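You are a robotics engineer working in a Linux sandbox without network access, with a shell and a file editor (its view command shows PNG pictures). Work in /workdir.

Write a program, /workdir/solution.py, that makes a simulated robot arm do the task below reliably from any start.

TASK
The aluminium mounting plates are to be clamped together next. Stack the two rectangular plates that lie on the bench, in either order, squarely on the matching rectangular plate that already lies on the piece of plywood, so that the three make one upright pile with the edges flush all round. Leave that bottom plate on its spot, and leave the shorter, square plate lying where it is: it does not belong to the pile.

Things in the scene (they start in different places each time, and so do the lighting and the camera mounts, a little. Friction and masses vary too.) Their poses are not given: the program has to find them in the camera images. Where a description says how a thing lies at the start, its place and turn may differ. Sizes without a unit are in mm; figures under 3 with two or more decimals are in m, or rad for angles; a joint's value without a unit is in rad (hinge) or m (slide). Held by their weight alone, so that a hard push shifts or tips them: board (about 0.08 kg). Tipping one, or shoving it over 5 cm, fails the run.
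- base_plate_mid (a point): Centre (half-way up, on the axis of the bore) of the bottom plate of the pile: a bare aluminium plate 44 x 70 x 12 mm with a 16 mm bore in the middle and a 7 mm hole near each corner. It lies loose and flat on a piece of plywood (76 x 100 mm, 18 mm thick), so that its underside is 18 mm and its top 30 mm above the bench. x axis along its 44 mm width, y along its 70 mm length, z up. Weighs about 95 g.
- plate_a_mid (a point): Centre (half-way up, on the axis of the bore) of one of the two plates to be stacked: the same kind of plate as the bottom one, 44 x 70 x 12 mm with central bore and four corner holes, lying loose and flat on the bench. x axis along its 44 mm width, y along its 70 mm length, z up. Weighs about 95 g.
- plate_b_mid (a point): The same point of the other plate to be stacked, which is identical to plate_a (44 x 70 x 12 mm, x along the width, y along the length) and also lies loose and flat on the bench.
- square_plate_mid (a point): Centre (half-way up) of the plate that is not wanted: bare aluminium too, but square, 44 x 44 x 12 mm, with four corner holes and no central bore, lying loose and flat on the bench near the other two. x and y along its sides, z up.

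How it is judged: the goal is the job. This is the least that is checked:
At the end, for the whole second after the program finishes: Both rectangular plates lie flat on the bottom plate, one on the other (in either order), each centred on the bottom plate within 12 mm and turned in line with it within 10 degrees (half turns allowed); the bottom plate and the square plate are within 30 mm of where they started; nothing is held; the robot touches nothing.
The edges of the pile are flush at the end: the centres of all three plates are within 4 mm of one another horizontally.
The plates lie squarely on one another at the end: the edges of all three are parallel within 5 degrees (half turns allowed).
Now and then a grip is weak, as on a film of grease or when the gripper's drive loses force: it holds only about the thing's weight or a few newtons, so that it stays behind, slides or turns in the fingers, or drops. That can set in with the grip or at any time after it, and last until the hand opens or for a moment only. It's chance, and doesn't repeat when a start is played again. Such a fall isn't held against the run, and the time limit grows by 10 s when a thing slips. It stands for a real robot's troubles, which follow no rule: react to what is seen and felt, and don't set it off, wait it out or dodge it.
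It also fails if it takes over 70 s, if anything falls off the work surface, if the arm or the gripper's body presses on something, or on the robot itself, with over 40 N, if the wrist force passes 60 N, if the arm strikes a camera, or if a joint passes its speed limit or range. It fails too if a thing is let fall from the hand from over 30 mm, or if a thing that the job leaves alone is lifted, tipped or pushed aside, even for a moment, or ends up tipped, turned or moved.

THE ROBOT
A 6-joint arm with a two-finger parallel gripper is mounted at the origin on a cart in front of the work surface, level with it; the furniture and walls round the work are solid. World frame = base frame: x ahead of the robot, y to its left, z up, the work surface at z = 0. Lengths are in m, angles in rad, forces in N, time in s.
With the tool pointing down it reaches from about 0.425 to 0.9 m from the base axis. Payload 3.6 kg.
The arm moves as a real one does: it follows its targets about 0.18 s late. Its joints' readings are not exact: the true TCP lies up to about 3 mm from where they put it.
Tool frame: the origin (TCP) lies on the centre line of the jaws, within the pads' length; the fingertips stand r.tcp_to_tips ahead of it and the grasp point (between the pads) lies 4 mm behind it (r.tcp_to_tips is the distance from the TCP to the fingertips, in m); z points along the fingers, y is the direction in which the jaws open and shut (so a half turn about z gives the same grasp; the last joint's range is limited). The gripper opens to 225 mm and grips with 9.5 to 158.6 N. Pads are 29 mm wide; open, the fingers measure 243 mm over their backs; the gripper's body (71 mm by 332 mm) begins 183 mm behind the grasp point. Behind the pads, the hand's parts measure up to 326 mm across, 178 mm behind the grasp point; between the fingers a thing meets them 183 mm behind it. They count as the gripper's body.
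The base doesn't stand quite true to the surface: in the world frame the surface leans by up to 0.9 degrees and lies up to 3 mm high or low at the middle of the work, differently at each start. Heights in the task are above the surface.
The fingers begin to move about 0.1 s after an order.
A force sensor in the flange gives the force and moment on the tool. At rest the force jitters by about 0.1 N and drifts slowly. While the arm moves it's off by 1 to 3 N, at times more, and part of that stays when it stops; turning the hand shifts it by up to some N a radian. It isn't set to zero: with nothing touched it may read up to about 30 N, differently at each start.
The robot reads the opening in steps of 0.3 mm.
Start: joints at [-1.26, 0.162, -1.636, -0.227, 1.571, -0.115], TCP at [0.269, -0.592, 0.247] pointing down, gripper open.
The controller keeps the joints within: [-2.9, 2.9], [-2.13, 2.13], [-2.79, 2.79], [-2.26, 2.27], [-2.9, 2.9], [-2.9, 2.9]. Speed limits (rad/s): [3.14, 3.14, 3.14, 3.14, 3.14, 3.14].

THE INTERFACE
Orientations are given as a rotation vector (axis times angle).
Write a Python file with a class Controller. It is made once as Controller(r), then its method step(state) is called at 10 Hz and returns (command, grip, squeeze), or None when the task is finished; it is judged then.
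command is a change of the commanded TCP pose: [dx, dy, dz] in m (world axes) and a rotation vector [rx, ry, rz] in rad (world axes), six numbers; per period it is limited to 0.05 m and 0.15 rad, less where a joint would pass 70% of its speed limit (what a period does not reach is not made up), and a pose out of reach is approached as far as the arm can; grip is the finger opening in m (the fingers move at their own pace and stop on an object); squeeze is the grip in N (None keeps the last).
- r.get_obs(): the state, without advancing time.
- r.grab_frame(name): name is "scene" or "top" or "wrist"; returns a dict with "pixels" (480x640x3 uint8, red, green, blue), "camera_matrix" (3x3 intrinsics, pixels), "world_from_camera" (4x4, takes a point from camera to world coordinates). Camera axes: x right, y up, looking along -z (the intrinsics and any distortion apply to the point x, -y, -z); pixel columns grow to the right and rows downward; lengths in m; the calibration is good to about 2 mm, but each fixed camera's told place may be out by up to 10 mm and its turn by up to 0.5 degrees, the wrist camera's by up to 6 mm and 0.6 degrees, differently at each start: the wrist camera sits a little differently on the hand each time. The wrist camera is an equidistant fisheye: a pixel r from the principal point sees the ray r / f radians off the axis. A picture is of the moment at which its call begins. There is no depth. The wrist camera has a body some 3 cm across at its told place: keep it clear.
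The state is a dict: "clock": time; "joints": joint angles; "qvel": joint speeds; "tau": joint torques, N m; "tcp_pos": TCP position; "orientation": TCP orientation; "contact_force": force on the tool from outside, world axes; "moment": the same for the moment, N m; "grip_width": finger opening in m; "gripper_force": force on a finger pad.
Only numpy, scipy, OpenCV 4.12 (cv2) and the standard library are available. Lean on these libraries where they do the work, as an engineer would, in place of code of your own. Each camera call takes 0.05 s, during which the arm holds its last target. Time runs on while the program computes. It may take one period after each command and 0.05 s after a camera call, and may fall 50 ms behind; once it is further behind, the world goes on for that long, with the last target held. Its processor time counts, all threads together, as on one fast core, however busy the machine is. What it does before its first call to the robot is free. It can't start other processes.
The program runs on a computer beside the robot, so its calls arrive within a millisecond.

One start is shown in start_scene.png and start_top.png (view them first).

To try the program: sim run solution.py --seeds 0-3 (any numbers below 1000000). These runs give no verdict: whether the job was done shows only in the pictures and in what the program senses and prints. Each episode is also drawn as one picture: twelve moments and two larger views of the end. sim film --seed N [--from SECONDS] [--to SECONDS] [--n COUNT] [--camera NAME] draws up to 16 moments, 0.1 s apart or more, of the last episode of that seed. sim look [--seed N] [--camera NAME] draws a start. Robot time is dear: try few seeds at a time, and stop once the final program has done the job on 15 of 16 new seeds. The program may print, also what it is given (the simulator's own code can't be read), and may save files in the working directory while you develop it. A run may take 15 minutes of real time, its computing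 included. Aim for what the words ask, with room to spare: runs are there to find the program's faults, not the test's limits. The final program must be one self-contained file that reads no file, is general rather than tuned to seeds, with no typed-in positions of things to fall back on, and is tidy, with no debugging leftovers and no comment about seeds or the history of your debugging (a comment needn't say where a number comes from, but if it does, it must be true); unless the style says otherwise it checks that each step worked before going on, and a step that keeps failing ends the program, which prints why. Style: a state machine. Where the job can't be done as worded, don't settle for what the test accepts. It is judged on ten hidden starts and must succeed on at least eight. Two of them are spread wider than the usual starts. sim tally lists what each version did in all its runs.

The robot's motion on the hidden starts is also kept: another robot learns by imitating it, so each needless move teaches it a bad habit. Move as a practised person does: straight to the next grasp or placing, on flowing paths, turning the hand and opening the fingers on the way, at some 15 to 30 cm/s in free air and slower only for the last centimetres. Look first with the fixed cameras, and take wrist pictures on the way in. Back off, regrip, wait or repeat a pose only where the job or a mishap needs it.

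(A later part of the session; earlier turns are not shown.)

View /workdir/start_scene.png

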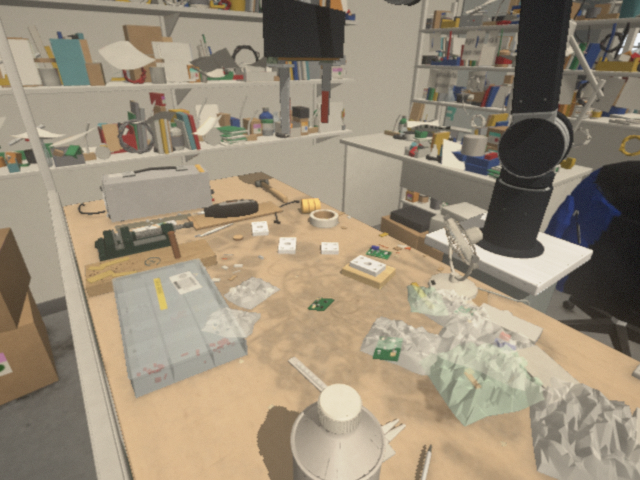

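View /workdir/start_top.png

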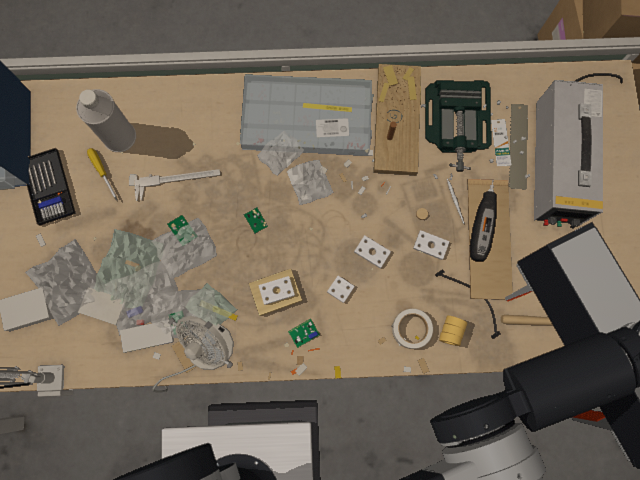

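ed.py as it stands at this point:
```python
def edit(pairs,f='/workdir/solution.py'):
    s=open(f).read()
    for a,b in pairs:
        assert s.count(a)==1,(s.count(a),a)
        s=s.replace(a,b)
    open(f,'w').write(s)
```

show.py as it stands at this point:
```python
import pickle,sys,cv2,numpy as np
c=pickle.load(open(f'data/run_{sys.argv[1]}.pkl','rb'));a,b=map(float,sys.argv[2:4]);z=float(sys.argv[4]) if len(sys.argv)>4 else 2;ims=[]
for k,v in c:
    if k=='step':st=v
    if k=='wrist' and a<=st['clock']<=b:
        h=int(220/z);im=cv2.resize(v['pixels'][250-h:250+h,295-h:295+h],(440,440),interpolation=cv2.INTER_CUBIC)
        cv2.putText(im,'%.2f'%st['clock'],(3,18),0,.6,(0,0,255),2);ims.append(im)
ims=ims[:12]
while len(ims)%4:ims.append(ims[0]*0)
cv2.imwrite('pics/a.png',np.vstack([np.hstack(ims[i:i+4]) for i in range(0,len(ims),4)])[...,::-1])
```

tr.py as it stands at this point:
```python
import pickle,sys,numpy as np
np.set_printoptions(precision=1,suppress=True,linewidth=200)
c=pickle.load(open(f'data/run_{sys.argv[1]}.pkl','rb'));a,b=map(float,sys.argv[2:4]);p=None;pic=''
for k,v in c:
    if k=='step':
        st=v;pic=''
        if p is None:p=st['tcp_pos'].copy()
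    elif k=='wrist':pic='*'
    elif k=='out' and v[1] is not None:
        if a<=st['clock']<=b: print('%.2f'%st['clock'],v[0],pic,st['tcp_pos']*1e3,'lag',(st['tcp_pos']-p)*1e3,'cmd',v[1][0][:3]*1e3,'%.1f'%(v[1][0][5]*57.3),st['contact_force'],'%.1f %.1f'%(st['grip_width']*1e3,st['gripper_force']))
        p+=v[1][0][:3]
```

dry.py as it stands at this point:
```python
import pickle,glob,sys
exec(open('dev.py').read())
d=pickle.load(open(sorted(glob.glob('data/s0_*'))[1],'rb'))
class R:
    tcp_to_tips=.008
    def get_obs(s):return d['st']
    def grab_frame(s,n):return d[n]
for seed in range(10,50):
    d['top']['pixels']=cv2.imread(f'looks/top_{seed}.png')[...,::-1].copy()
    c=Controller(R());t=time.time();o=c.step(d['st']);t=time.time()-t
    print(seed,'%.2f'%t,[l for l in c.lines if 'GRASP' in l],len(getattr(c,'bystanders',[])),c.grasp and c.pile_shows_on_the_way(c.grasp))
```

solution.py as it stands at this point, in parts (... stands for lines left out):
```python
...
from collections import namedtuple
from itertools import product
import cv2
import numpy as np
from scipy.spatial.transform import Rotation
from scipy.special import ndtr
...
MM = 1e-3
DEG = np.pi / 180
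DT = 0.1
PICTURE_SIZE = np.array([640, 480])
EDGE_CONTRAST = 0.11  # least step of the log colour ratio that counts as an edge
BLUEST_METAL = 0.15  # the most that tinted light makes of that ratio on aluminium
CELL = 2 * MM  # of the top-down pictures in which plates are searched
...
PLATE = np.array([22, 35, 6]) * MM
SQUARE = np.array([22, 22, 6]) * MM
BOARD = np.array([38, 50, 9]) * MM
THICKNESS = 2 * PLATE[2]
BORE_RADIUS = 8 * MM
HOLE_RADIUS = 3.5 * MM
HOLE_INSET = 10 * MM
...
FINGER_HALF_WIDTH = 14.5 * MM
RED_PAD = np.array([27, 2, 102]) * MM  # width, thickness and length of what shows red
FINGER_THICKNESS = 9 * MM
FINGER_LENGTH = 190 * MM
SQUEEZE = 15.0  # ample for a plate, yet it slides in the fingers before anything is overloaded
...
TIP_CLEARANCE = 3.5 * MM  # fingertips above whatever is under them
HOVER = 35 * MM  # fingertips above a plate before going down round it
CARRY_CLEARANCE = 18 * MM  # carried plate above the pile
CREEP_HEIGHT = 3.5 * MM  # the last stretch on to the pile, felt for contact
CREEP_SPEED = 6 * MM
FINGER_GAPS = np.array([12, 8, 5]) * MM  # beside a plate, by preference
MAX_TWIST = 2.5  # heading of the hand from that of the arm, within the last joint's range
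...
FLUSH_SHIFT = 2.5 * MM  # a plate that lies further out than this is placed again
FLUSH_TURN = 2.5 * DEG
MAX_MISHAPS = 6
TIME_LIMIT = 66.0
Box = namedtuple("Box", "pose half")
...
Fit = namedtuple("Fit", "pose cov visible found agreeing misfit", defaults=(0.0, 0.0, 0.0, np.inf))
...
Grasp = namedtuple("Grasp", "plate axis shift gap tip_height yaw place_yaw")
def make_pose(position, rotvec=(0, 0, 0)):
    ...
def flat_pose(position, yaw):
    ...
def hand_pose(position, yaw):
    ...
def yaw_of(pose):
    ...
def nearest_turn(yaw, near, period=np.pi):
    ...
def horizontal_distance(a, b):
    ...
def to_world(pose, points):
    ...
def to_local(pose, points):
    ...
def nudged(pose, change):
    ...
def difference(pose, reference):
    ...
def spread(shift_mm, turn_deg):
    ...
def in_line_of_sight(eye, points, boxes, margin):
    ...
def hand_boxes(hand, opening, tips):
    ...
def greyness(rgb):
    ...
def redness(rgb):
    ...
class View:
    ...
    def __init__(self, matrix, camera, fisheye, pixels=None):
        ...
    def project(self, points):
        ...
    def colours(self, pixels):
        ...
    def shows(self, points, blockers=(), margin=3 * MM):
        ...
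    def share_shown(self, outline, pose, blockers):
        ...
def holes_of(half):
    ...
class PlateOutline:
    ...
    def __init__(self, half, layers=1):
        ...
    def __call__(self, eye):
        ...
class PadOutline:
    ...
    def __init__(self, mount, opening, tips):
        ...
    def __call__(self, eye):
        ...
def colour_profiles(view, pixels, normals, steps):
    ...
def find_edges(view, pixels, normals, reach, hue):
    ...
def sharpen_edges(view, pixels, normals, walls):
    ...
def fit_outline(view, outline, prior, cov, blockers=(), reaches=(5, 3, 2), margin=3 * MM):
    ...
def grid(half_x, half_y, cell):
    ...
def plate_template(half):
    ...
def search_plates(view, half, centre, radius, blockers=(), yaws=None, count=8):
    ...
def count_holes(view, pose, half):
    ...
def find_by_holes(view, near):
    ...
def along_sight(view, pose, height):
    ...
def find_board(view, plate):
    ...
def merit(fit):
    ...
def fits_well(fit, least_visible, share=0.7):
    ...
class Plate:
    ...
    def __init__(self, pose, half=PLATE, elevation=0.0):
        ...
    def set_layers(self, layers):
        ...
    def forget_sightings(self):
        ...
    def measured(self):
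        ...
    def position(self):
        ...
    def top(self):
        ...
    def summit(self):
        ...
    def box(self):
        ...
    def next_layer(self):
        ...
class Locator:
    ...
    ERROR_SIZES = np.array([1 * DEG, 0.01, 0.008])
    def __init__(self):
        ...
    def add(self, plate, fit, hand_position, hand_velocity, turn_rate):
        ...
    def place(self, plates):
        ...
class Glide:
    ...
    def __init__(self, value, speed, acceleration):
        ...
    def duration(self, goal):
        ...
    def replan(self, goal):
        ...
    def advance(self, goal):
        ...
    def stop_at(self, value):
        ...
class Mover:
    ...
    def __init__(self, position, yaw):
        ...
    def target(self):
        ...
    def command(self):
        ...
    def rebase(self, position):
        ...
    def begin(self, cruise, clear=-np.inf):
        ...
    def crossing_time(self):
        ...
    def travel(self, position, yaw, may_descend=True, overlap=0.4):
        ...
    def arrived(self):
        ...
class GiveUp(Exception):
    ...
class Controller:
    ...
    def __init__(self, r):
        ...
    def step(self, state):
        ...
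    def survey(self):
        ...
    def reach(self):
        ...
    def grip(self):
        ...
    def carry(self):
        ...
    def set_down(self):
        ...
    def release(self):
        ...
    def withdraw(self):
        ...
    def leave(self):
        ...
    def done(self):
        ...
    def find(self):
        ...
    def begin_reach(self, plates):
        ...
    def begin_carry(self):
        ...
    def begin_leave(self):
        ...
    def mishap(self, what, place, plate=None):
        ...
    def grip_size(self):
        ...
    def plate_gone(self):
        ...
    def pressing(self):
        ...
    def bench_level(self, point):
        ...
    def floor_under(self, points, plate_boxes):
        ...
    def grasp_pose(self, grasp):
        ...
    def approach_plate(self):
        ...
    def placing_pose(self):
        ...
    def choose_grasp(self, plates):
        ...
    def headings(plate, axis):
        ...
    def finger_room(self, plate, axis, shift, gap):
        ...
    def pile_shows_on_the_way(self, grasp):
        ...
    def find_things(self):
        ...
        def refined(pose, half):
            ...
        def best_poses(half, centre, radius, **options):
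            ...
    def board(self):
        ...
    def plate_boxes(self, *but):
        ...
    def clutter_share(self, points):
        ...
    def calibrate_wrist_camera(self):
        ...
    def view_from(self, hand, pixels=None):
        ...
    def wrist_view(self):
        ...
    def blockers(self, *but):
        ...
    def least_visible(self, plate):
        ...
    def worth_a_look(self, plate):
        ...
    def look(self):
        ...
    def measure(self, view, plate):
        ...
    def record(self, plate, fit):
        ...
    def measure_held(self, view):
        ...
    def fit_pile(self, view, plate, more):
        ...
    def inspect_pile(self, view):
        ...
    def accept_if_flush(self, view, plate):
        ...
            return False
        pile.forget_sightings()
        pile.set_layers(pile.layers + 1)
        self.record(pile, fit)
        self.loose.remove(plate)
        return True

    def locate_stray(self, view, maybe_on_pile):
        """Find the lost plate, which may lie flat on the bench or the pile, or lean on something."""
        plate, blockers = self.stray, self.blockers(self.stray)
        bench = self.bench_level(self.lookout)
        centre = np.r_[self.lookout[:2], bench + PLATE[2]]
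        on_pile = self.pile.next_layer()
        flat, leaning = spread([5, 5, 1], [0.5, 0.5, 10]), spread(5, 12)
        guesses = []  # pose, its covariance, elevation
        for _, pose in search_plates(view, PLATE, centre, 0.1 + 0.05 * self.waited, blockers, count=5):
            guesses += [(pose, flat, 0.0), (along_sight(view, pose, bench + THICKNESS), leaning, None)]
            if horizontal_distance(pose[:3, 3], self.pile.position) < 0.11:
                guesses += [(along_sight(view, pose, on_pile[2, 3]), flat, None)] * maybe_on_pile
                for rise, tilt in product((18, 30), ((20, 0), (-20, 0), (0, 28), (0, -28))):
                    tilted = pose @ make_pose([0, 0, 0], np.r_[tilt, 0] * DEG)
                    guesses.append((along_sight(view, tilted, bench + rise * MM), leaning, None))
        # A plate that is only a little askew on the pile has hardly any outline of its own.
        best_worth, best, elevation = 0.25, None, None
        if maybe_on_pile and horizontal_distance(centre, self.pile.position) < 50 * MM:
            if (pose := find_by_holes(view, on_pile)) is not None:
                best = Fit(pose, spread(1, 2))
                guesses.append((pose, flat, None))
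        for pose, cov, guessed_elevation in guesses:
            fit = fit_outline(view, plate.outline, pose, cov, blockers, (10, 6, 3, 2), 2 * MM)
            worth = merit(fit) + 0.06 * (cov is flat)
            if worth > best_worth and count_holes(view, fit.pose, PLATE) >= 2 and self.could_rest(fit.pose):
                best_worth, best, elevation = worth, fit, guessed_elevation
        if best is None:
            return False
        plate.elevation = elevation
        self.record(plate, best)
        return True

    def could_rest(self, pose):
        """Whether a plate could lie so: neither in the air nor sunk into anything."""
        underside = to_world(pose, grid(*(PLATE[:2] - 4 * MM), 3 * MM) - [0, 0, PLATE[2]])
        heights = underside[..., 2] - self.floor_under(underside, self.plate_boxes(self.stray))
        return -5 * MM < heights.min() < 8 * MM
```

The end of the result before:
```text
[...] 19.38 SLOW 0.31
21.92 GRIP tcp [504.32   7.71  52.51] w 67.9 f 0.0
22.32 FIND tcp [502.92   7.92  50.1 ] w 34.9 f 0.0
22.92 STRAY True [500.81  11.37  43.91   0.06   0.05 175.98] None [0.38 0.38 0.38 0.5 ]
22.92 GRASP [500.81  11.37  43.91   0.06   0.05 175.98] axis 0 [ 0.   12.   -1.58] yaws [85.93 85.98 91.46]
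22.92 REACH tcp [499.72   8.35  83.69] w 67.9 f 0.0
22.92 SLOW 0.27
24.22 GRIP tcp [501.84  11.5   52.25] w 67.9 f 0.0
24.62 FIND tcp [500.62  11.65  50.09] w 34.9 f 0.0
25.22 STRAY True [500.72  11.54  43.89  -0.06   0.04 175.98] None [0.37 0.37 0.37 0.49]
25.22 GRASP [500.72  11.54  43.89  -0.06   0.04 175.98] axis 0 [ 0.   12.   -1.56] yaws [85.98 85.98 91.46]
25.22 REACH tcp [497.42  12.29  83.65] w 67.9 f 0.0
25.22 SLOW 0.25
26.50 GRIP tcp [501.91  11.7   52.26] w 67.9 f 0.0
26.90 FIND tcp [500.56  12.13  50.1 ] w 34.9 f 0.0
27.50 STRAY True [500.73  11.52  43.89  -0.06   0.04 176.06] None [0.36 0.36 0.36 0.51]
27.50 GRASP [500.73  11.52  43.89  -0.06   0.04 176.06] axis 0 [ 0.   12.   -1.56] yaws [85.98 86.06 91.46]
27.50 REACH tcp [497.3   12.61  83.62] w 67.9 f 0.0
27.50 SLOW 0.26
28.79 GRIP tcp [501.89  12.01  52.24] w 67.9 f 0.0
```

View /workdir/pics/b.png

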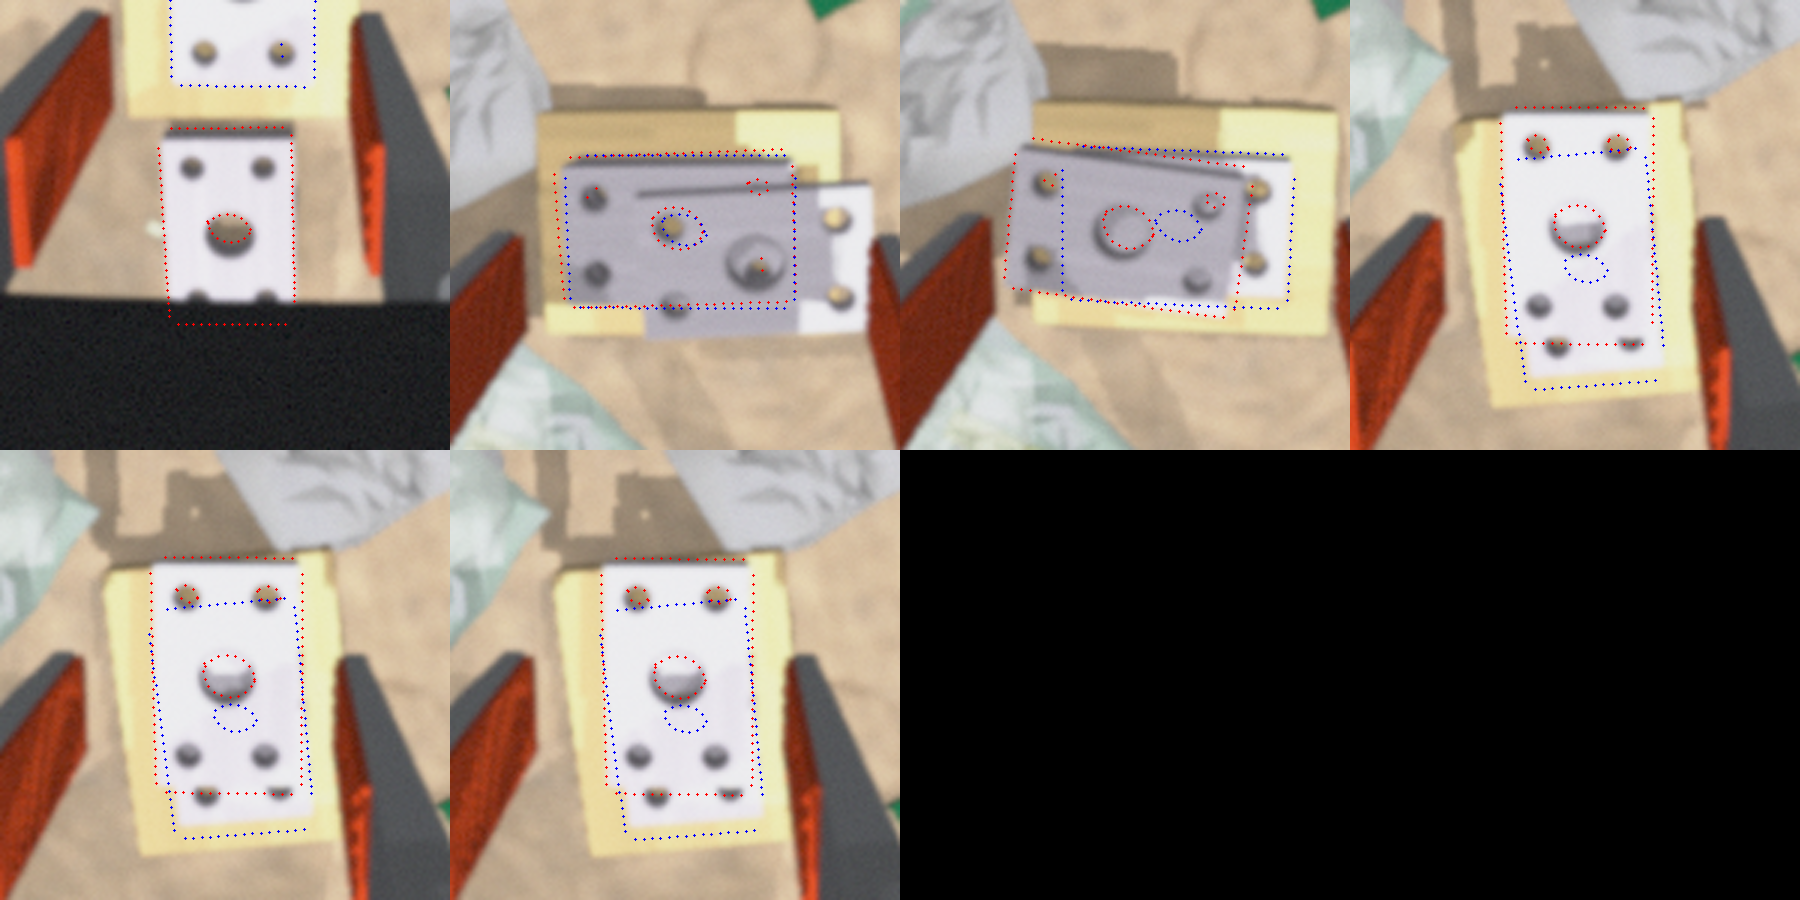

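```bash
cd /workdir && python3 - <<'E'
from ed import edit
s=open('solution.py').read()
a=s.index('    def locate_stray');b=s.index('    def could_rest')
edit([(s[a:b],'''    def locate_stray(self, view, maybe_on_pile):
        """Find the lost plate, which may lie flat on the bench or the pile, or lean on something."""
        plate, blockers = self.stray, self.blockers(self.stray)
        bench = self.bench_level(self.lookout)
        centre = np.r_[self.lookout[:2], bench + PLATE[2]]
        on_pile = self.pile.next_layer()
        flat, leaning = spread([5, 5, 1], [0.5, 0.5, 10]), spread(5, 12)
        best_worth, best, elevation = 0.25, None, None
        guesses = []  # pose, its covariance, elevation
        for _, pose in search_plates(view, PLATE, centre, 0.13 + 0.05 * self.waited, blockers, count=5):
            guesses += [(pose, flat, 0.0), (along_sight(view, pose, bench + THICKNESS), leaning, None)]
            if 20 * MM < horizontal_distance(pose[:3, 3], self.pile.position) < 0.11:
                guesses.append((along_sight(view, pose, on_pile[2, 3]), flat, None))
                for rise, tilt in product((18, 30), ((20, 0), (-20, 0), (0, 28), (0, -28))):
                    tilted = pose @ make_pose([0, 0, 0], np.r_[tilt, 0] * DEG)
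                    guesses.append((along_sight(view, tilted, bench + rise * MM), leaning, None))
        if maybe_on_pile and horizontal_distance(centre, self.pile.position) < 60 * MM:
            shifts = grid(14 * MM, 28 * MM, 14 * MM).reshape(-1, 3)
            guesses += [(on_pile @ make_pose(shift), flat, None) for shift in shifts if shift.any()]
            # A plate that is only a little askew on the pile has hardly any outline of its own.
            if (pose := find_by_holes(view, on_pile)) is not None:
                best = Fit(pose, spread(1, 2))
                guesses.append((pose, flat, None))
        for pose, cov, guessed_elevation in guesses:
            fit = fit_outline(view, plate.outline, pose, cov, blockers, (10, 6, 3, 2), 2 * MM)
            worth = merit(fit) + 0.06 * (cov is flat)
            if worth > best_worth and count_holes(view, fit.pose, PLATE) >= 2 and self.could_rest(fit.pose):
                best_worth, best, elevation = worth, fit, guessed_elevation
        if best is None:
            return False
        plate.elevation = elevation
        self.record(plate, best)
        return True

''')],f='/workdir/solution.py')
E
python3 t19.py
```

View /workdir/pics/a.png

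```text
0 True 0 3 [ 497.7  -153.67    4.18    0.      0.    163.98] 0.0 pile [444.15 -92.07  21.68 161.  ] bench -1.8 0.30 s
1 True None 5 [449.3  -92.39  42.66   0.     0.   161.1 ] None pile [443.93 -91.08  18.66 161.1 ] bench -5.2 0.23 s
2 True 0 3 [ 410.17 -194.51    4.59    0.      0.      3.1 ] 0.0 pile [ 411.15 -100.83   22.6     0.79] bench -1.4 0.19 s
3 True None 3 [ 423.94 -102.51   46.38   -0.02   -0.05   -0.58] None pile [ 411.37 -100.77   22.55    0.8 ] bench -1.4 0.24 s
4 True None 2 [440.65 -56.46  38.8    0.01   0.     0.82] None pile [436.54 -52.07  26.94  -0.08] bench 2.9 0.27 s
5 True None 3 [420.78 -79.23  48.17   0.     0.02   3.91] None pile [438.04 -51.43  24.22  -0.67] bench 0.4 0.23 s
6 True None 2 [517.63 -92.64  34.81  -0.04  -0.01 171.57] None pile [514.26 -76.24  22.89 171.61] bench -1.1 0.32 s
7 True None 4 [ 597.61 -104.11    6.65    0.      0.    163.87] 0.0 pile [515.66 -76.71  25.08 171.41] bench 0.6 0.24 s
8 True 0 5 [ 597.38 -103.74    6.55    0.      0.    163.89] 0.0 pile [509.2  -74.38  24.84 165.77] bench 0.5 0.22 s
9 True None 4 [ 593.96 -103.94    4.65    0.      0.    161.62] 0.0 pile [508.82 -74.99  22.15 165.91] bench -1.3 0.17 s
10 True 0 5 [ 593.99 -105.1     4.33    0.      0.    161.58] 0.0 pile [508.35 -76.57  20.28 165.3 ] bench -1.7 0.17 s
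11 True 0 5 [ 441.12 -159.77    6.83    0.      0.     55.43] 0.0 pile [ 519.89 -106.4    25.37   25.54] bench 0.8 0.22 s
12 True None 2 [ 675.49 -222.9     3.68    0.      0.    141.44] 0.0 pile [ 521.   -105.77   23.25   25.47] bench -2.3 0.10 s
13 True None 5 [ 579.37 -210.7     5.18    0.      0.     32.01] 0.0 pile [ 521.   -105.77   23.25   25.47] bench -0.8 0.26 s
14 True None 5 [ 574.84 -209.16    5.05    0.      0.     32.11] 0.0 pile [ 519.32 -106.75   22.48   27.81] bench -1.1 0.10 s
15 True 0 3 [ 495.84 -101.88    3.14    0.      0.      2.3 ] 0.0 pile [500.13  -7.66  21.28   1.05] bench -2.9 0.25 s
16 True None 5 [495.94 -30.32  44.72  -0.03   0.02   4.34] None pile [500.25  -6.64  20.83   1.46] bench -3.0 0.35 s
17 True None 2 [502.9    7.54  44.62  -0.     0.01  -3.85] None pile [500.25  -6.64  20.83   1.46] bench -3.1 0.26 s
18 True None 5 [500.76  11.37  44.57  -0.03   0.05  -3.96] None pile [500.25  -6.64  20.83   1.46] bench -3.1 0.25 s
19 True None 5 [500.71  11.54  44.52  -0.03  -0.04  -3.99] None pile [500.25  -6.64  20.83   1.46] bench -3.1 0.24 s
20 True None 5 [500.72  11.53  44.52  -0.04  -0.04  -3.92] None pile [500.25  -6.64  20.83   1.46] bench -3.1 0.23 s
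21 True 0 5 [ 399.88 -164.92    7.08    0.      0.    172.6 ] 0.0 pile [ 476.51 -119.1    25.04   20.14] bench 1.1 0.16 s
22 True None 4 [ 484.66 -137.     48.43    0.1    -0.04   21.48] None pile [ 476.89 -119.11   24.43   19.72] bench 0.4 0.22 s
```

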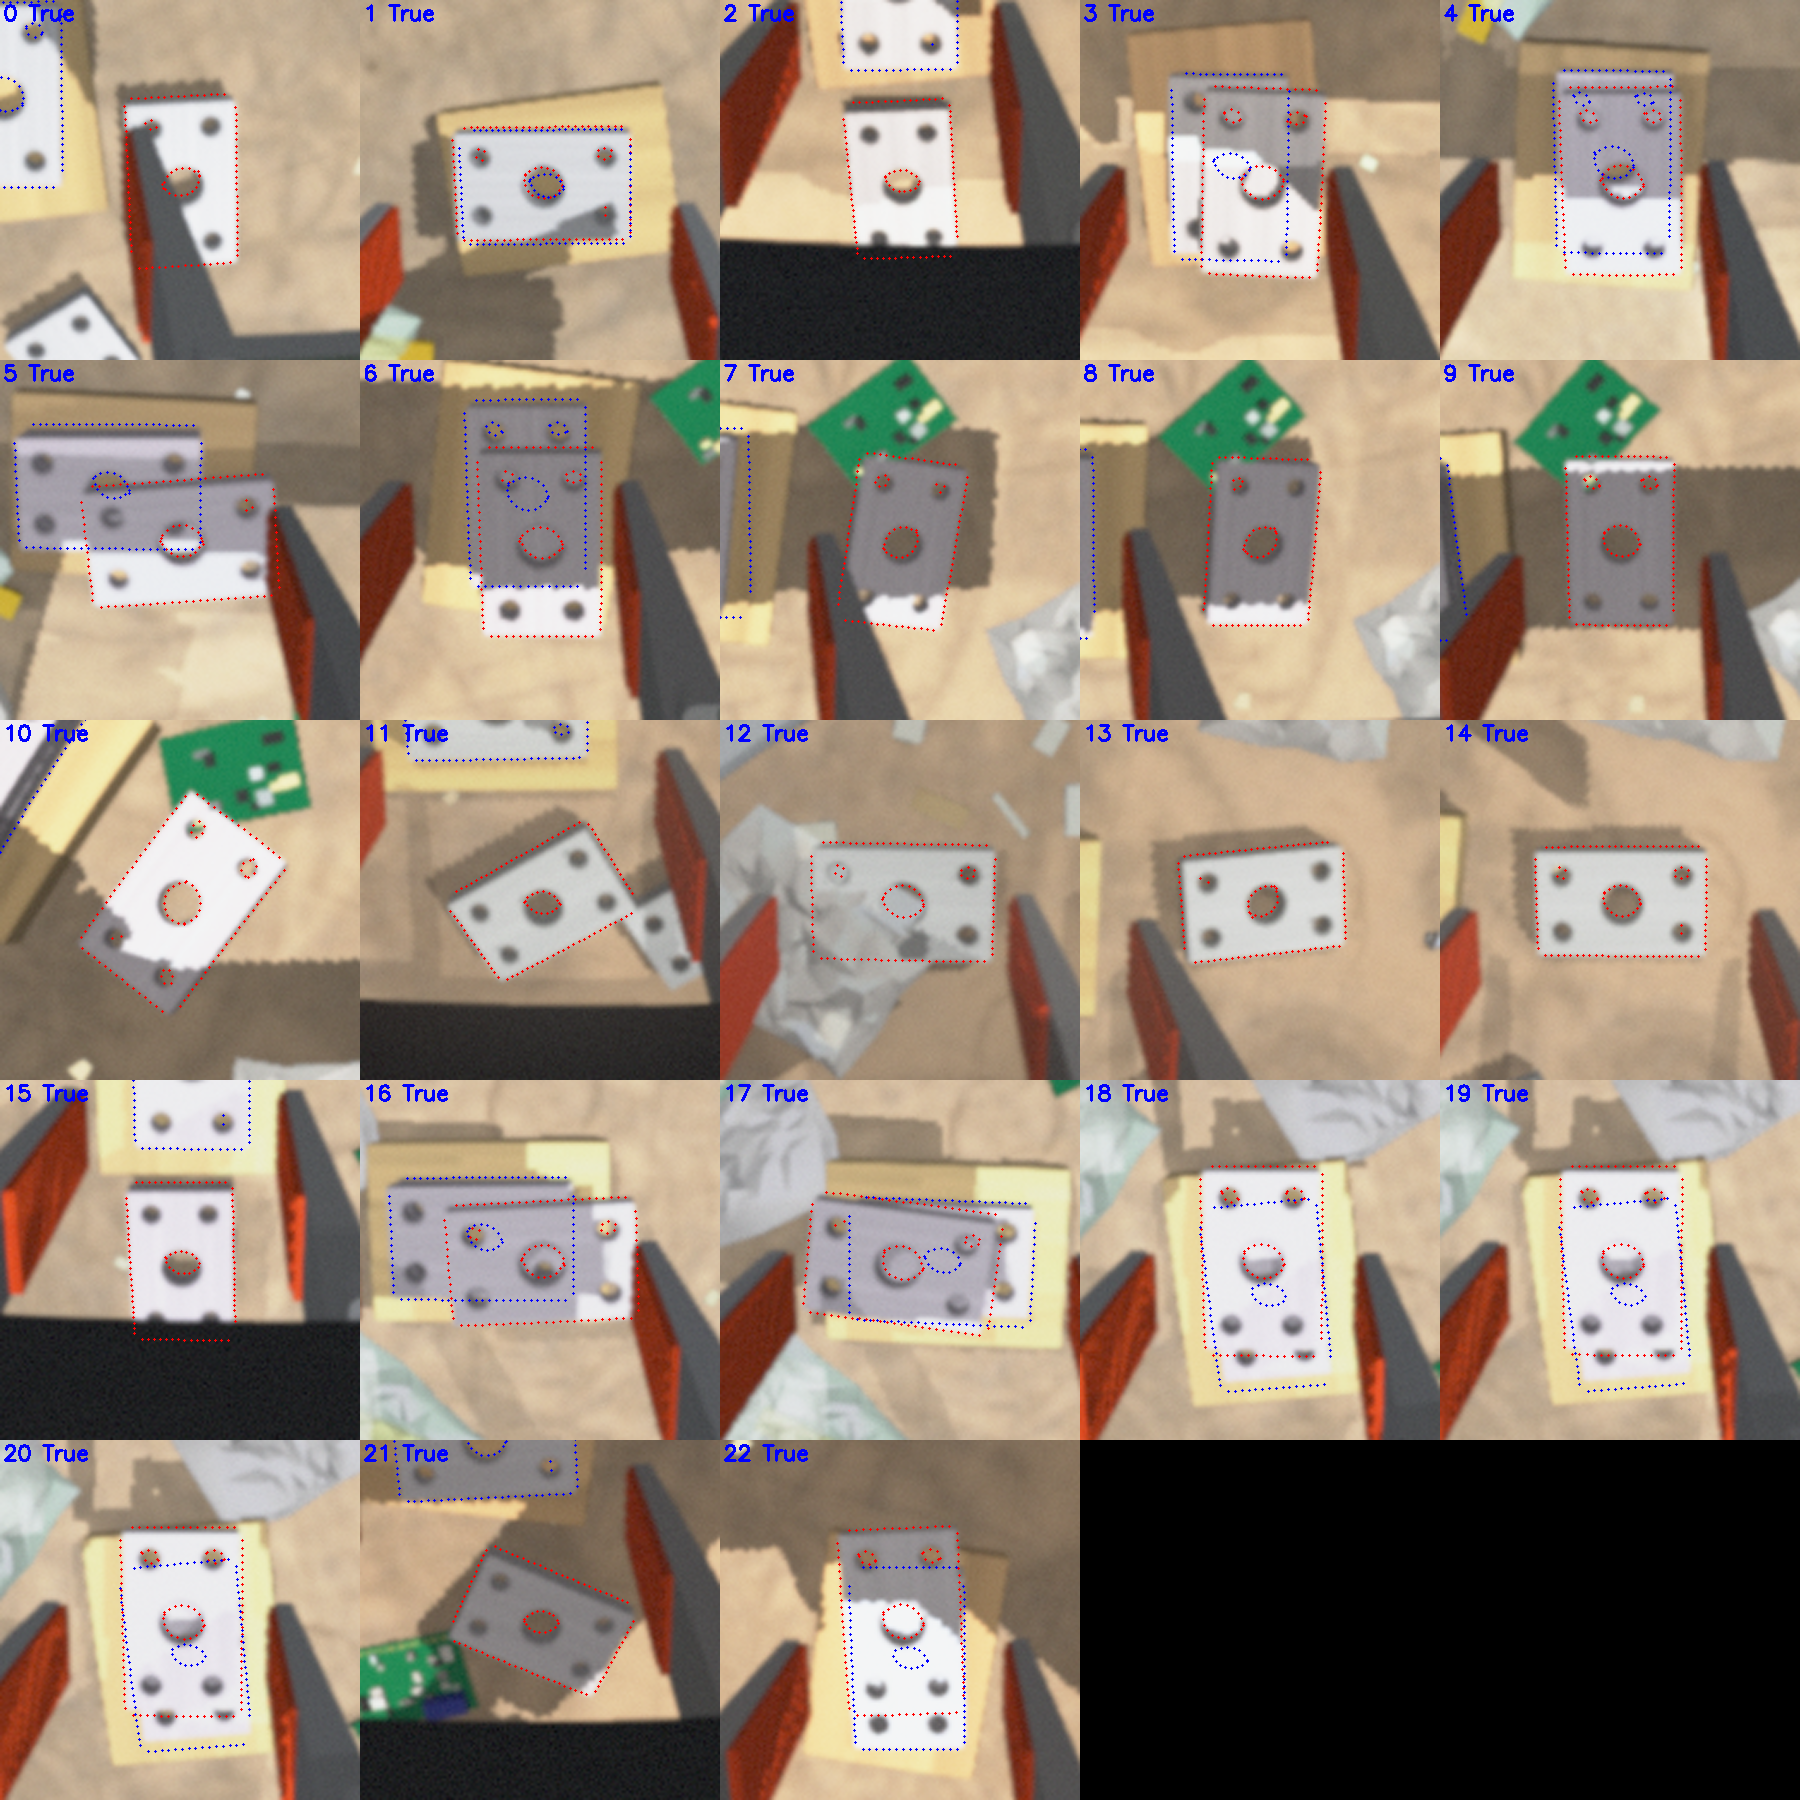

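```bash
cd /workdir && cat > lean.py <<'E'
_Dev = Controller
class Controller(_Dev):
    dropped = 0; count = 0
    def placing_pose(s):
        p, yaw = super().placing_pose()
        if s.dropped < s.pile.layers: p = p + s.pile.pose[:3, :3] @ np.array(OFF[s.pile.layers - 1])
        return p, yaw
    def inject(s, out):
        if s.state == s.set_down and s.dropped < s.pile.layers:
            s.dropped = s.pile.layers; s.count = 3; s.say('GRASP-DROP')
        if s.count:
            s.count -= 1; return out[0] * 0, s.grip_size() + .004, out[2]
        return out
E
(cat solution.py devtail.py; echo "OFF=((.030,0,0),(0,.046,0))"; cat lean.py) > dev.py; sim run dev.py --seeds 110
```

```text
seed 110: ran (28.87 s, 1.62 s of it while the program computed)
  peaks (forces smoothed over 0.04 s; joint_speed as a share of its limit): {'wrist_N': 3.77, 'joint_speed': 0.21}
  printed:
    6.1 s: the plate slipped from the fingers
    9.9 s: the hand could not be lined up with the plate
    13.4 s: the hand could not be lined up with the plate
    17.0 s: the hand could not be lined up with the plate
    20.5 s: the hand could not be lined up with the plate
    24.0 s: the hand could not be lined up with the plate
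    27.6 s: the hand could not be lined up with the plate
    Stopped in state 'reach': too many mishaps, the last being that the hand could not be lined up with the plate
    tag 230219
    0.00 GRASP [ 446.26 -403.04    6.01   -0.02    0.01  160.93] axis 1 [ 0.   5.  -2.5] yaws [-65.6  -19.07   3.58]
    0.00 SLOW 0.36
    3.14 GRIPPED err [ 0.19 -0.42  0.71] detour False press 0.0
    5.59 GRASP-DROP
    6.69 STRAY True [594.84 -54.2    5.25   0.     0.     0.56] 0.0 [ 0.  0.  0. inf]
    6.69 GRASP [594.84 -54.2    5.25   0.     0.     0.56] axis 1 [ 0.   12.   -2.49] yaws [4.06 0.56 4.01]
    6.69 SLOW 0.15
    10.56 STRAY True [594.61 -54.31   5.08   0.     0.     0.55] 0.0 [0.61 0.34 0.32 0.6 ]
    10.56 GRASP [594.61 -54.31   5.08   0.     0.     0.55] axis 1 [ 0.  12.  -2.5] yaws [0.55 0.55 3.97]
    10.56 SLOW 0.29
    14.12 STRAY True [594.59 -54.3    4.85   0.     0.     0.46] 0.0 [0.59 0.37 0.33 0.76]
    14.12 GRASP [594.59 -54.3    4.85   0.     0.     0.46] axis 1 [ 0.  12.  -2.5] yaws [0.58 0.46 3.97]
    14.12 SLOW 0.27
    17.66 STRAY True [594.43 -54.27   4.66   0.     0.     0.46] 0.0 [0.65 0.38 0.34 0.74]
    17.66 GRASP [594.43 -54.27   4.66   0.     0.     0.46] axis 1 [ 0.  12.  -2.5] yaws [0.59 0.46 3.97]
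    17.66 SLOW 0.28
    21.20 STRAY True [594.54 -54.25   4.48   0.     0.     0.49] 0.0 [0.6  0.35 0.33 0.54]
    21.20 GRASP [594.54 -54.25   4.48   0.     0.     0.49] axis 1 [ 0.  12.  -2.5] yaws [0.52 0.49 3.97]
    21.20 SLOW 0.27
    24.74 STRAY True [594.42 -54.26   4.36   0.     0.     0.72] 0.0 [0.59 0.4  0.23 2.21]
    24.74 GRASP [594.42 -54.26   4.36   0.     0.     0.72] axis 1 [ 0.  12.  -2.5] yaws [0.42 0.72 3.97]
    24.74 SLOW 0.27
seed 110 drawn, picture: /workdir/pics/film_29_110.png
1 run
```

```bash
cd /workdir && cp data/run_230219.pkl old2/drop110.pkl; python3 show.py 230219 2 11 2; sed -n '/GRASP-DROP/,$p' data/run_230219.txt | head -30; python3 tr.py 230219 6.6 10
```

View /workdir/pics/a.png

```text
5.59 GRASP-DROP
6.09 FIND tcp [546.69 -52.22  42.36] w 65.6 f 0.0
6.69 STRAY True [594.84 -54.2    5.25   0.     0.     0.56] 0.0 [ 0.  0.  0. inf]
6.69 GRASP [594.84 -54.2    5.25   0.     0.     0.56] axis 1 [ 0.   12.   -2.49] yaws [4.06 0.56 4.01]
6.69 REACH tcp [556.76 -52.85  79.05] w 80.1 f 0.0
6.69 SLOW 0.15
7.06   meas tgt [594.7  -54.     5.23   0.04   0.08   0.58] [0.71 0.69 0.65 0.52] -> [594.87 -54.23   5.24] [0. 0. 0.] d 23
7.06   meas pile [520.98 -56.23  22.08   0.02   0.     3.97] [1.   1.   1.   0.38] -> [520.37 -55.78  22.07] [0. 0. 0.] d 52
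7.31   meas tgt [594.67 -54.24   5.     0.02   0.03   0.55] [0.74 0.73 0.67 0.67] -> [594.81 -54.28   5.26] [0. 0. 0.] d 6
9.86 FIND tcp [618.47 -52.43  25.69] w 93.9 f 0.0
10.56 STRAY True [594.61 -54.31   5.08   0.     0.     0.55] 0.0 [0.61 0.34 0.32 0.6 ]
10.56 GRASP [594.61 -54.31   5.08   0.     0.     0.55] axis 1 [ 0.  12.  -2.5] yaws [0.55 0.55 3.97]
10.56 REACH tcp [616.14 -51.98  75.36] w 93.9 f 0.0
10.56 SLOW 0.29
11.07   meas tgt [594.76 -54.49   4.58   0.03   0.     0.58] [0.75 0.73 0.68 0.47] -> [594.61 -54.3    5.  ] [0. 0. 0.] d 23
13.43 FIND tcp [618.27 -52.4   25.44] w 93.9 f 0.0
14.12 STRAY True [594.59 -54.3    4.85   0.     0.     0.46] 0.0 [0.59 0.37 0.33 0.76]
14.12 GRASP [594.59 -54.3    4.85   0.     0.     0.46] axis 1 [ 0.  12.  -2.5] yaws [0.58 0.46 3.97]
14.12 REACH tcp [615.97 -51.91  75.22] w 93.9 f 0.0
14.12 SLOW 0.27
14.61   meas tgt [594.8  -54.5    4.56   0.04   0.     0.59] [0.75 0.73 0.67 0.48] -> [594.59 -54.3    4.8 ] [0. 0. 0.] d 23
16.96 FIND tcp [618.25 -52.39  25.25] w 93.9 f 0.0
17.66 STRAY True [594.43 -54.27   4.66   0.     0.     0.46] 0.0 [0.65 0.38 0.34 0.74]
17.66 GRASP [594.43 -54.27   4.66   0.     0.     0.46] axis 1 [ 0.  12.  -2.5] yaws [0.59 0.46 3.97]
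17.66 REACH tcp [615.94 -51.92  75.09] w 93.9 f 0.0
17.66 SLOW 0.28
18.15   meas tgt [594.76 -54.48   4.49   0.04   0.     0.52] [0.76 0.74 0.69 0.46] -> [594.48 -54.28   4.63] [0. 0. 0.] d 23
20.50 FIND tcp [618.15 -52.37  25.07] w 93.9 f 0.0
21.20 STRAY True [594.54 -54.25   4.48   0.     0.     0.49] 0.0 [0.6  0.35 0.33 0.54]
21.20 GRASP [594.54 -54.25   4.48   0.     0.     0.49] axis 1 [ 0.  12.  -2.5] yaws [0.52 0.49 3.97]
6.69 reach * [556.8 -52.8  79. ] lag [-13.3  -2.8 -17.7] cmd [ 4.1 -0.1 -0.8] -0.6 [-8.8  1.7 -2.6] 80.1 0.0
6.96 reach  [568.1 -51.5  94.7] lag [-6.1 -1.3 -1.3] cmd [ 9.8 -0.4 -7.7] -1.4 [-9.9  2.  -2.4] 80.1 0.0
7.06 reach * [572.5 -51.3  97.8] lag [-11.5  -0.6   9.4] cmd [ 12.4  -0.5 -10.3] -1.2 [-10.1   2.3   0.8] 88.4 0.0
7.21 reach  [579.8 -50.7  91.5] lag [-16.6   0.4  13.4] cmd [ 11.9  -0.5 -11.9] -0.3 [-11.5   2.2  -0.9] 93.6 0.0
7.31 reach * [589.4 -51.2  84.6] lag [-19.    0.5  18.4] cmd [  8.2  -0.4 -12.6] -0.0 [-9.7  2.4 -0.6] 93.9 0.0
7.46 reach  [602.8 -51.6  71. ] lag [-13.7   0.4  17.5] cmd [  1.8  -0.1 -12.5] 0.0 [-9.6  2.1 -2.5] 93.9 0.0
7.56 reach  [610.3 -52.   61.6] lag [-8.1  0.1 20.5] cmd [ 0.   0.  -9.8] 0.0 [-8.   1.9 -1.2] 93.9 0.0
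7.66 reach  [615.4 -52.3  50.8] lag [-2.9 -0.2 19.5] cmd [ 0.   0.  -5.2] 0.0 [-9.   2.5 -3. ] 93.9 0.0
7.76 reach  [621.1 -53.2  43. ] lag [ 2.7 -1.1 16.9] cmd [ 0.   0.  -0.9] 0.0 [-7.6  1.6 -1.1] 93.9 0.0
7.86 reach  [622.  -53.3  35.4] lag [ 3.6 -1.1 10.2] cmd [0. 0. 0.] 0.0 [-7.7  3.  -2.5] 93.9 0.0
7.96 reach  [620.6 -52.9  30. ] lag [ 2.2 -0.8  4.8] cmd [0. 0. 0.] 0.0 [-8.5  2.5 -2.6] 93.9 0.0
8.06 reach  [619.8 -52.8  27.7] lag [ 1.5 -0.6  2.6] cmd [0. 0. 0.] 0.0 [-8.2  2.3 -2.1] 93.9 0.0
8.16 reach  [619.4 -52.6  26.8] lag [ 1.  -0.5  1.6] cmd [0. 0. 0.] 0.0 [-8.3  2.3 -1.6] 93.9 0.0
8.26 reach  [619.  -52.5  26.3] lag [ 0.6 -0.4  1.1] cmd [0. 0. 0.] 0.0 [-8.6  1.9 -2.3] 93.9 0.0
8.36 reach  [618.8 -52.5  26. ] lag [ 0.4 -0.4  0.9] cmd [0. 0. 0.] 0.0 [-8.5  2.  -2.1] 93.9 0.0
8.46 reach  [618.6 -52.5  25.9] lag [ 0.3 -0.4  0.7] cmd [0. 0. 0.] 0.0 [-8.7  2.2 -1.9] 93.9 0.0
8.56 reach  [618.6 -52.5  25.8] lag [ 0.2 -0.3  0.7] cmd [0. 0. 0.] 0.0 [-8.7  2.  -1.8] 93.9 0.0
8.66 reach  [618.5 -52.5  25.8] lag [ 0.1 -0.3  0.6] cmd [0. 0. 0.] 0.0 [-8.7  2.1 -2. ] 93.9 0.0
8.76 reach  [618.5 -52.4  25.7] lag [ 0.1 -0.3  0.6] cmd [0. 0. 0.] 0.0 [-8.8  2.  -2. ] 93.9 0.0
8.86 reach  [618.5 -52.4  25.7] lag [ 0.1 -0.3  0.6] cmd [0. 0. 0.] 0.0 [-8.7  2.1 -1.9] 93.9 0.0
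8.96 reach  [618.5 -52.4  25.7] lag [ 0.1 -0.3  0.6] cmd [0. 0. 0.] 0.0 [-8.8  2.2 -1.8] 93.9 0.0
9.06 reach  [618.5 -52.4  25.7] lag [ 0.1 -0.3  0.6] cmd [0. 0. 0.] 0.0 [-8.4  2.  -1.8] 93.9 0.0
9.16 reach  [618.5 -52.4  25.7] lag [ 0.1 -0.3  0.5] cmd [0. 0. 0.] 0.0 [-8.7  2.1 -1.9] 93.9 0.0
9.26 reach  [618.5 -52.4  25.7] lag [ 0.1 -0.3  0.5] cmd [0. 0. 0.] 0.0 [-8.5  2.  -2. ] 93.9 0.0
9.36 reach  [618.5 -52.5  25.7] lag [ 0.1 -0.3  0.6] cmd [0. 0. 0.] 0.0 [-8.7  2.1 -1.9] 93.9 0.0
9.46 reach  [618.4 -52.4  25.7] lag [ 0.1 -0.3  0.5] cmd [0. 0. 0.] 0.0 [-8.7  2.1 -1.8] 93.9 0.0
9.56 reach  [618.5 -52.4  25.7] lag [ 0.1 -0.3  0.5] cmd [0. 0. 0.] 0.0 [-8.5  2.  -2. ] 93.9 0.0
9.66 reach  [618.5 -52.4  25.7] lag [ 0.1 -0.3  0.5] cmd [0. 0. 0.] 0.0 [-8.5  2.1 -2. ] 93.9 0.0
9.76 reach  [618.5 -52.4  25.7] lag [ 0.1 -0.3  0.5] cmd [0. 0. 0.] 0.0 [-8.5  2.  -2. ] 93.9 0.0
9.86 find  [618.5 -52.4  25.7] lag [ 0.1 -0.3  0.6] cmd [0.  0.  3.2] 0.0 [-8.6  1.9 -1.9] 93.9 0.0
9.96 find  [618.5 -52.5  25.7] lag [ 0.1 -0.3 -2.7] cmd [0.  0.  8.4] 0.0 [-8.5  2.1 -1.8] 93.9 0.0
```

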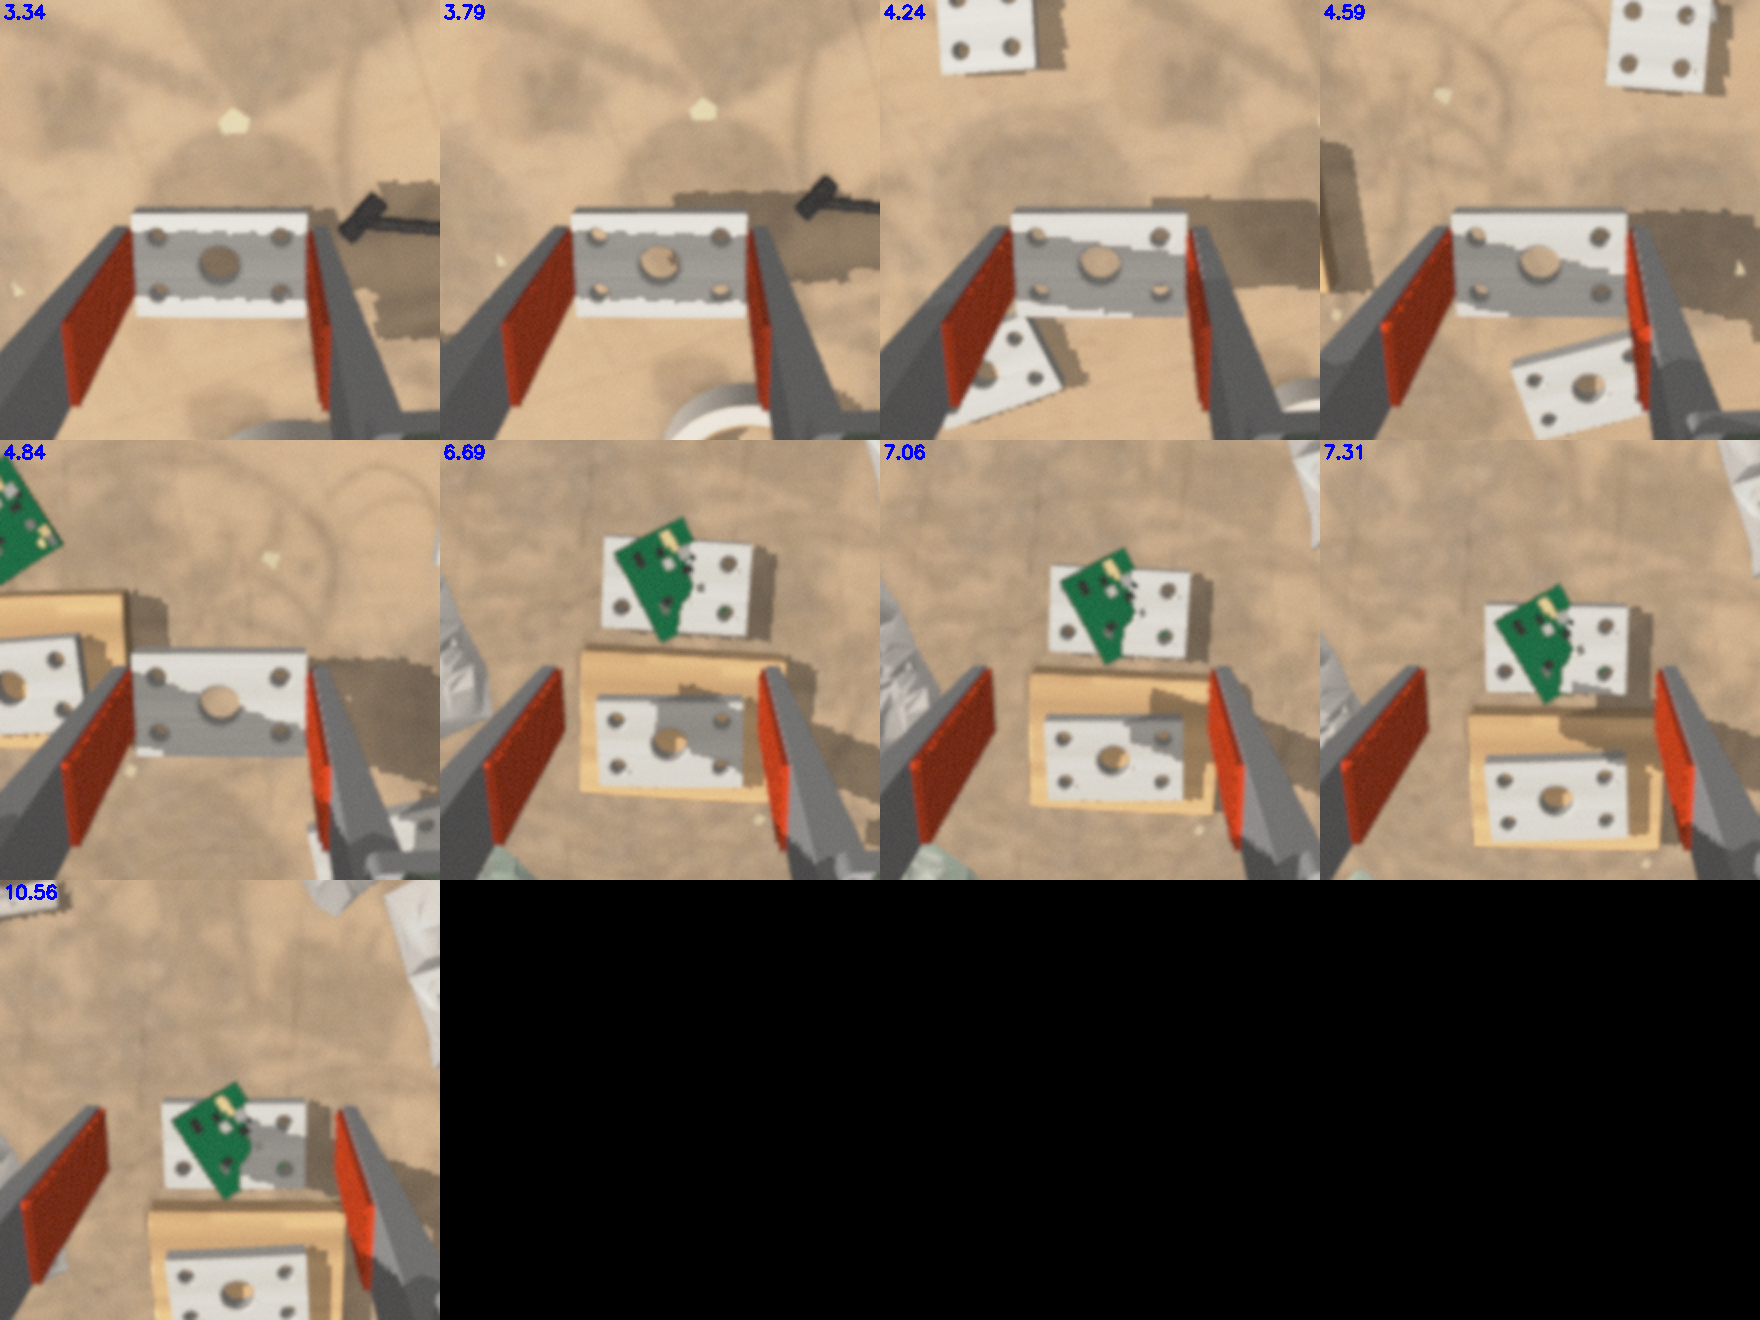

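```bash
cd /workdir && cat > t20.py <<'E'
import pickle,glob,numpy as np
np.set_printoptions(precision=3,suppress=True,linewidth=200)
rows=[]
for f in glob.glob('old2/drop*.pkl')+glob.glob('old2/run*.pkl'):
    st=[v for k,v in pickle.load(open(f,'rb')) if k=='step']
    s=min(st,key=lambda s:np.hypot(*s['tcp_pos'][:2]));rows.append(np.r_[np.hypot(*s['tcp_pos'][:2]),s['tcp_pos'][2],s['joints']])
print(np.array(sorted(map(tuple,rows))))
exec(open('solution.py').read())
d=pickle.load(open(sorted(glob.glob('data/s0_*'))[1],'rb'))
class R:
    tcp_to_tips=.008
    def get_obs(s):return d['st']
    def grab_frame(s,n):return d[n]
o=[]
for seed in range(10,250,2):
    d['top']['pixels']=cv2.imread(f'looks/top_{seed}.png')[...,::-1].copy()
    c=Controller(R())
    if not c.find_things():continue
    u=np.linspace(0,1,30)[:,None];p=c.pile.position[:2]
    o.append([np.hypot(*p),min(np.hypot(*q.position[:2]) for q in c.loose),min(np.linalg.norm(p*u+(1-u)*q.position[:2],axis=1).min() for q in c.loose),max(np.hypot(*q.position[:2]) for q in c.loose)])
print(np.percentile(o,[0,5,50,100],axis=0))
E
python3 t20.py
```

```text
[[ 0.393  0.072 -0.376 -0.227 -2.595 -0.799  1.571 -0.044]
 [ 0.418  0.057 -0.415 -0.099 -2.563 -0.884  1.571 -2.   ]
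 [ 0.423  0.055 -0.36  -0.081 -2.554 -0.893  1.571 -0.431]
 [ 0.426  0.04  -0.317 -0.019 -2.574 -0.975  1.571 -1.631]
 [ 0.426  0.017 -0.566  0.07  -2.614 -1.105  1.571 -0.434]
 [ 0.463  0.016 -0.507  0.148 -2.522 -1.089  1.571  0.107]
 [ 0.466  0.047 -0.075  0.049 -2.467 -0.935  1.571 -1.333]
 [ 0.48   0.017 -0.608  0.174 -2.478 -1.072  1.571 -0.391]
 [ 0.495  0.04  -0.163  0.131 -2.405 -0.955  1.571 -1.758]
 [ 0.498  0.06  -0.638  0.082 -2.378 -0.888  1.571 -0.107]
 [ 0.507  0.055 -0.291  0.118 -2.351 -0.887  1.571 -1.601]
 [ 0.521  0.015 -0.507  0.253 -2.368 -1.041  1.571  0.836]
 [ 0.544  0.049 -0.232  0.203 -2.271 -0.899  1.571 -0.303]
 [ 0.552  0.044 -0.47   0.231 -2.248 -0.897  1.571 -0.641]
 [ 0.565  0.014 -0.532  0.326 -2.249 -0.995  1.571 -0.375]
 [ 0.587  0.066 -0.461  0.245 -2.147 -0.827  1.571  0.061]]
[[0.439 0.419 0.419 0.523]
 [0.459 0.444 0.439 0.553]
 [0.535 0.531 0.5   0.644]
 [0.647 0.69  0.619 0.735]]
```

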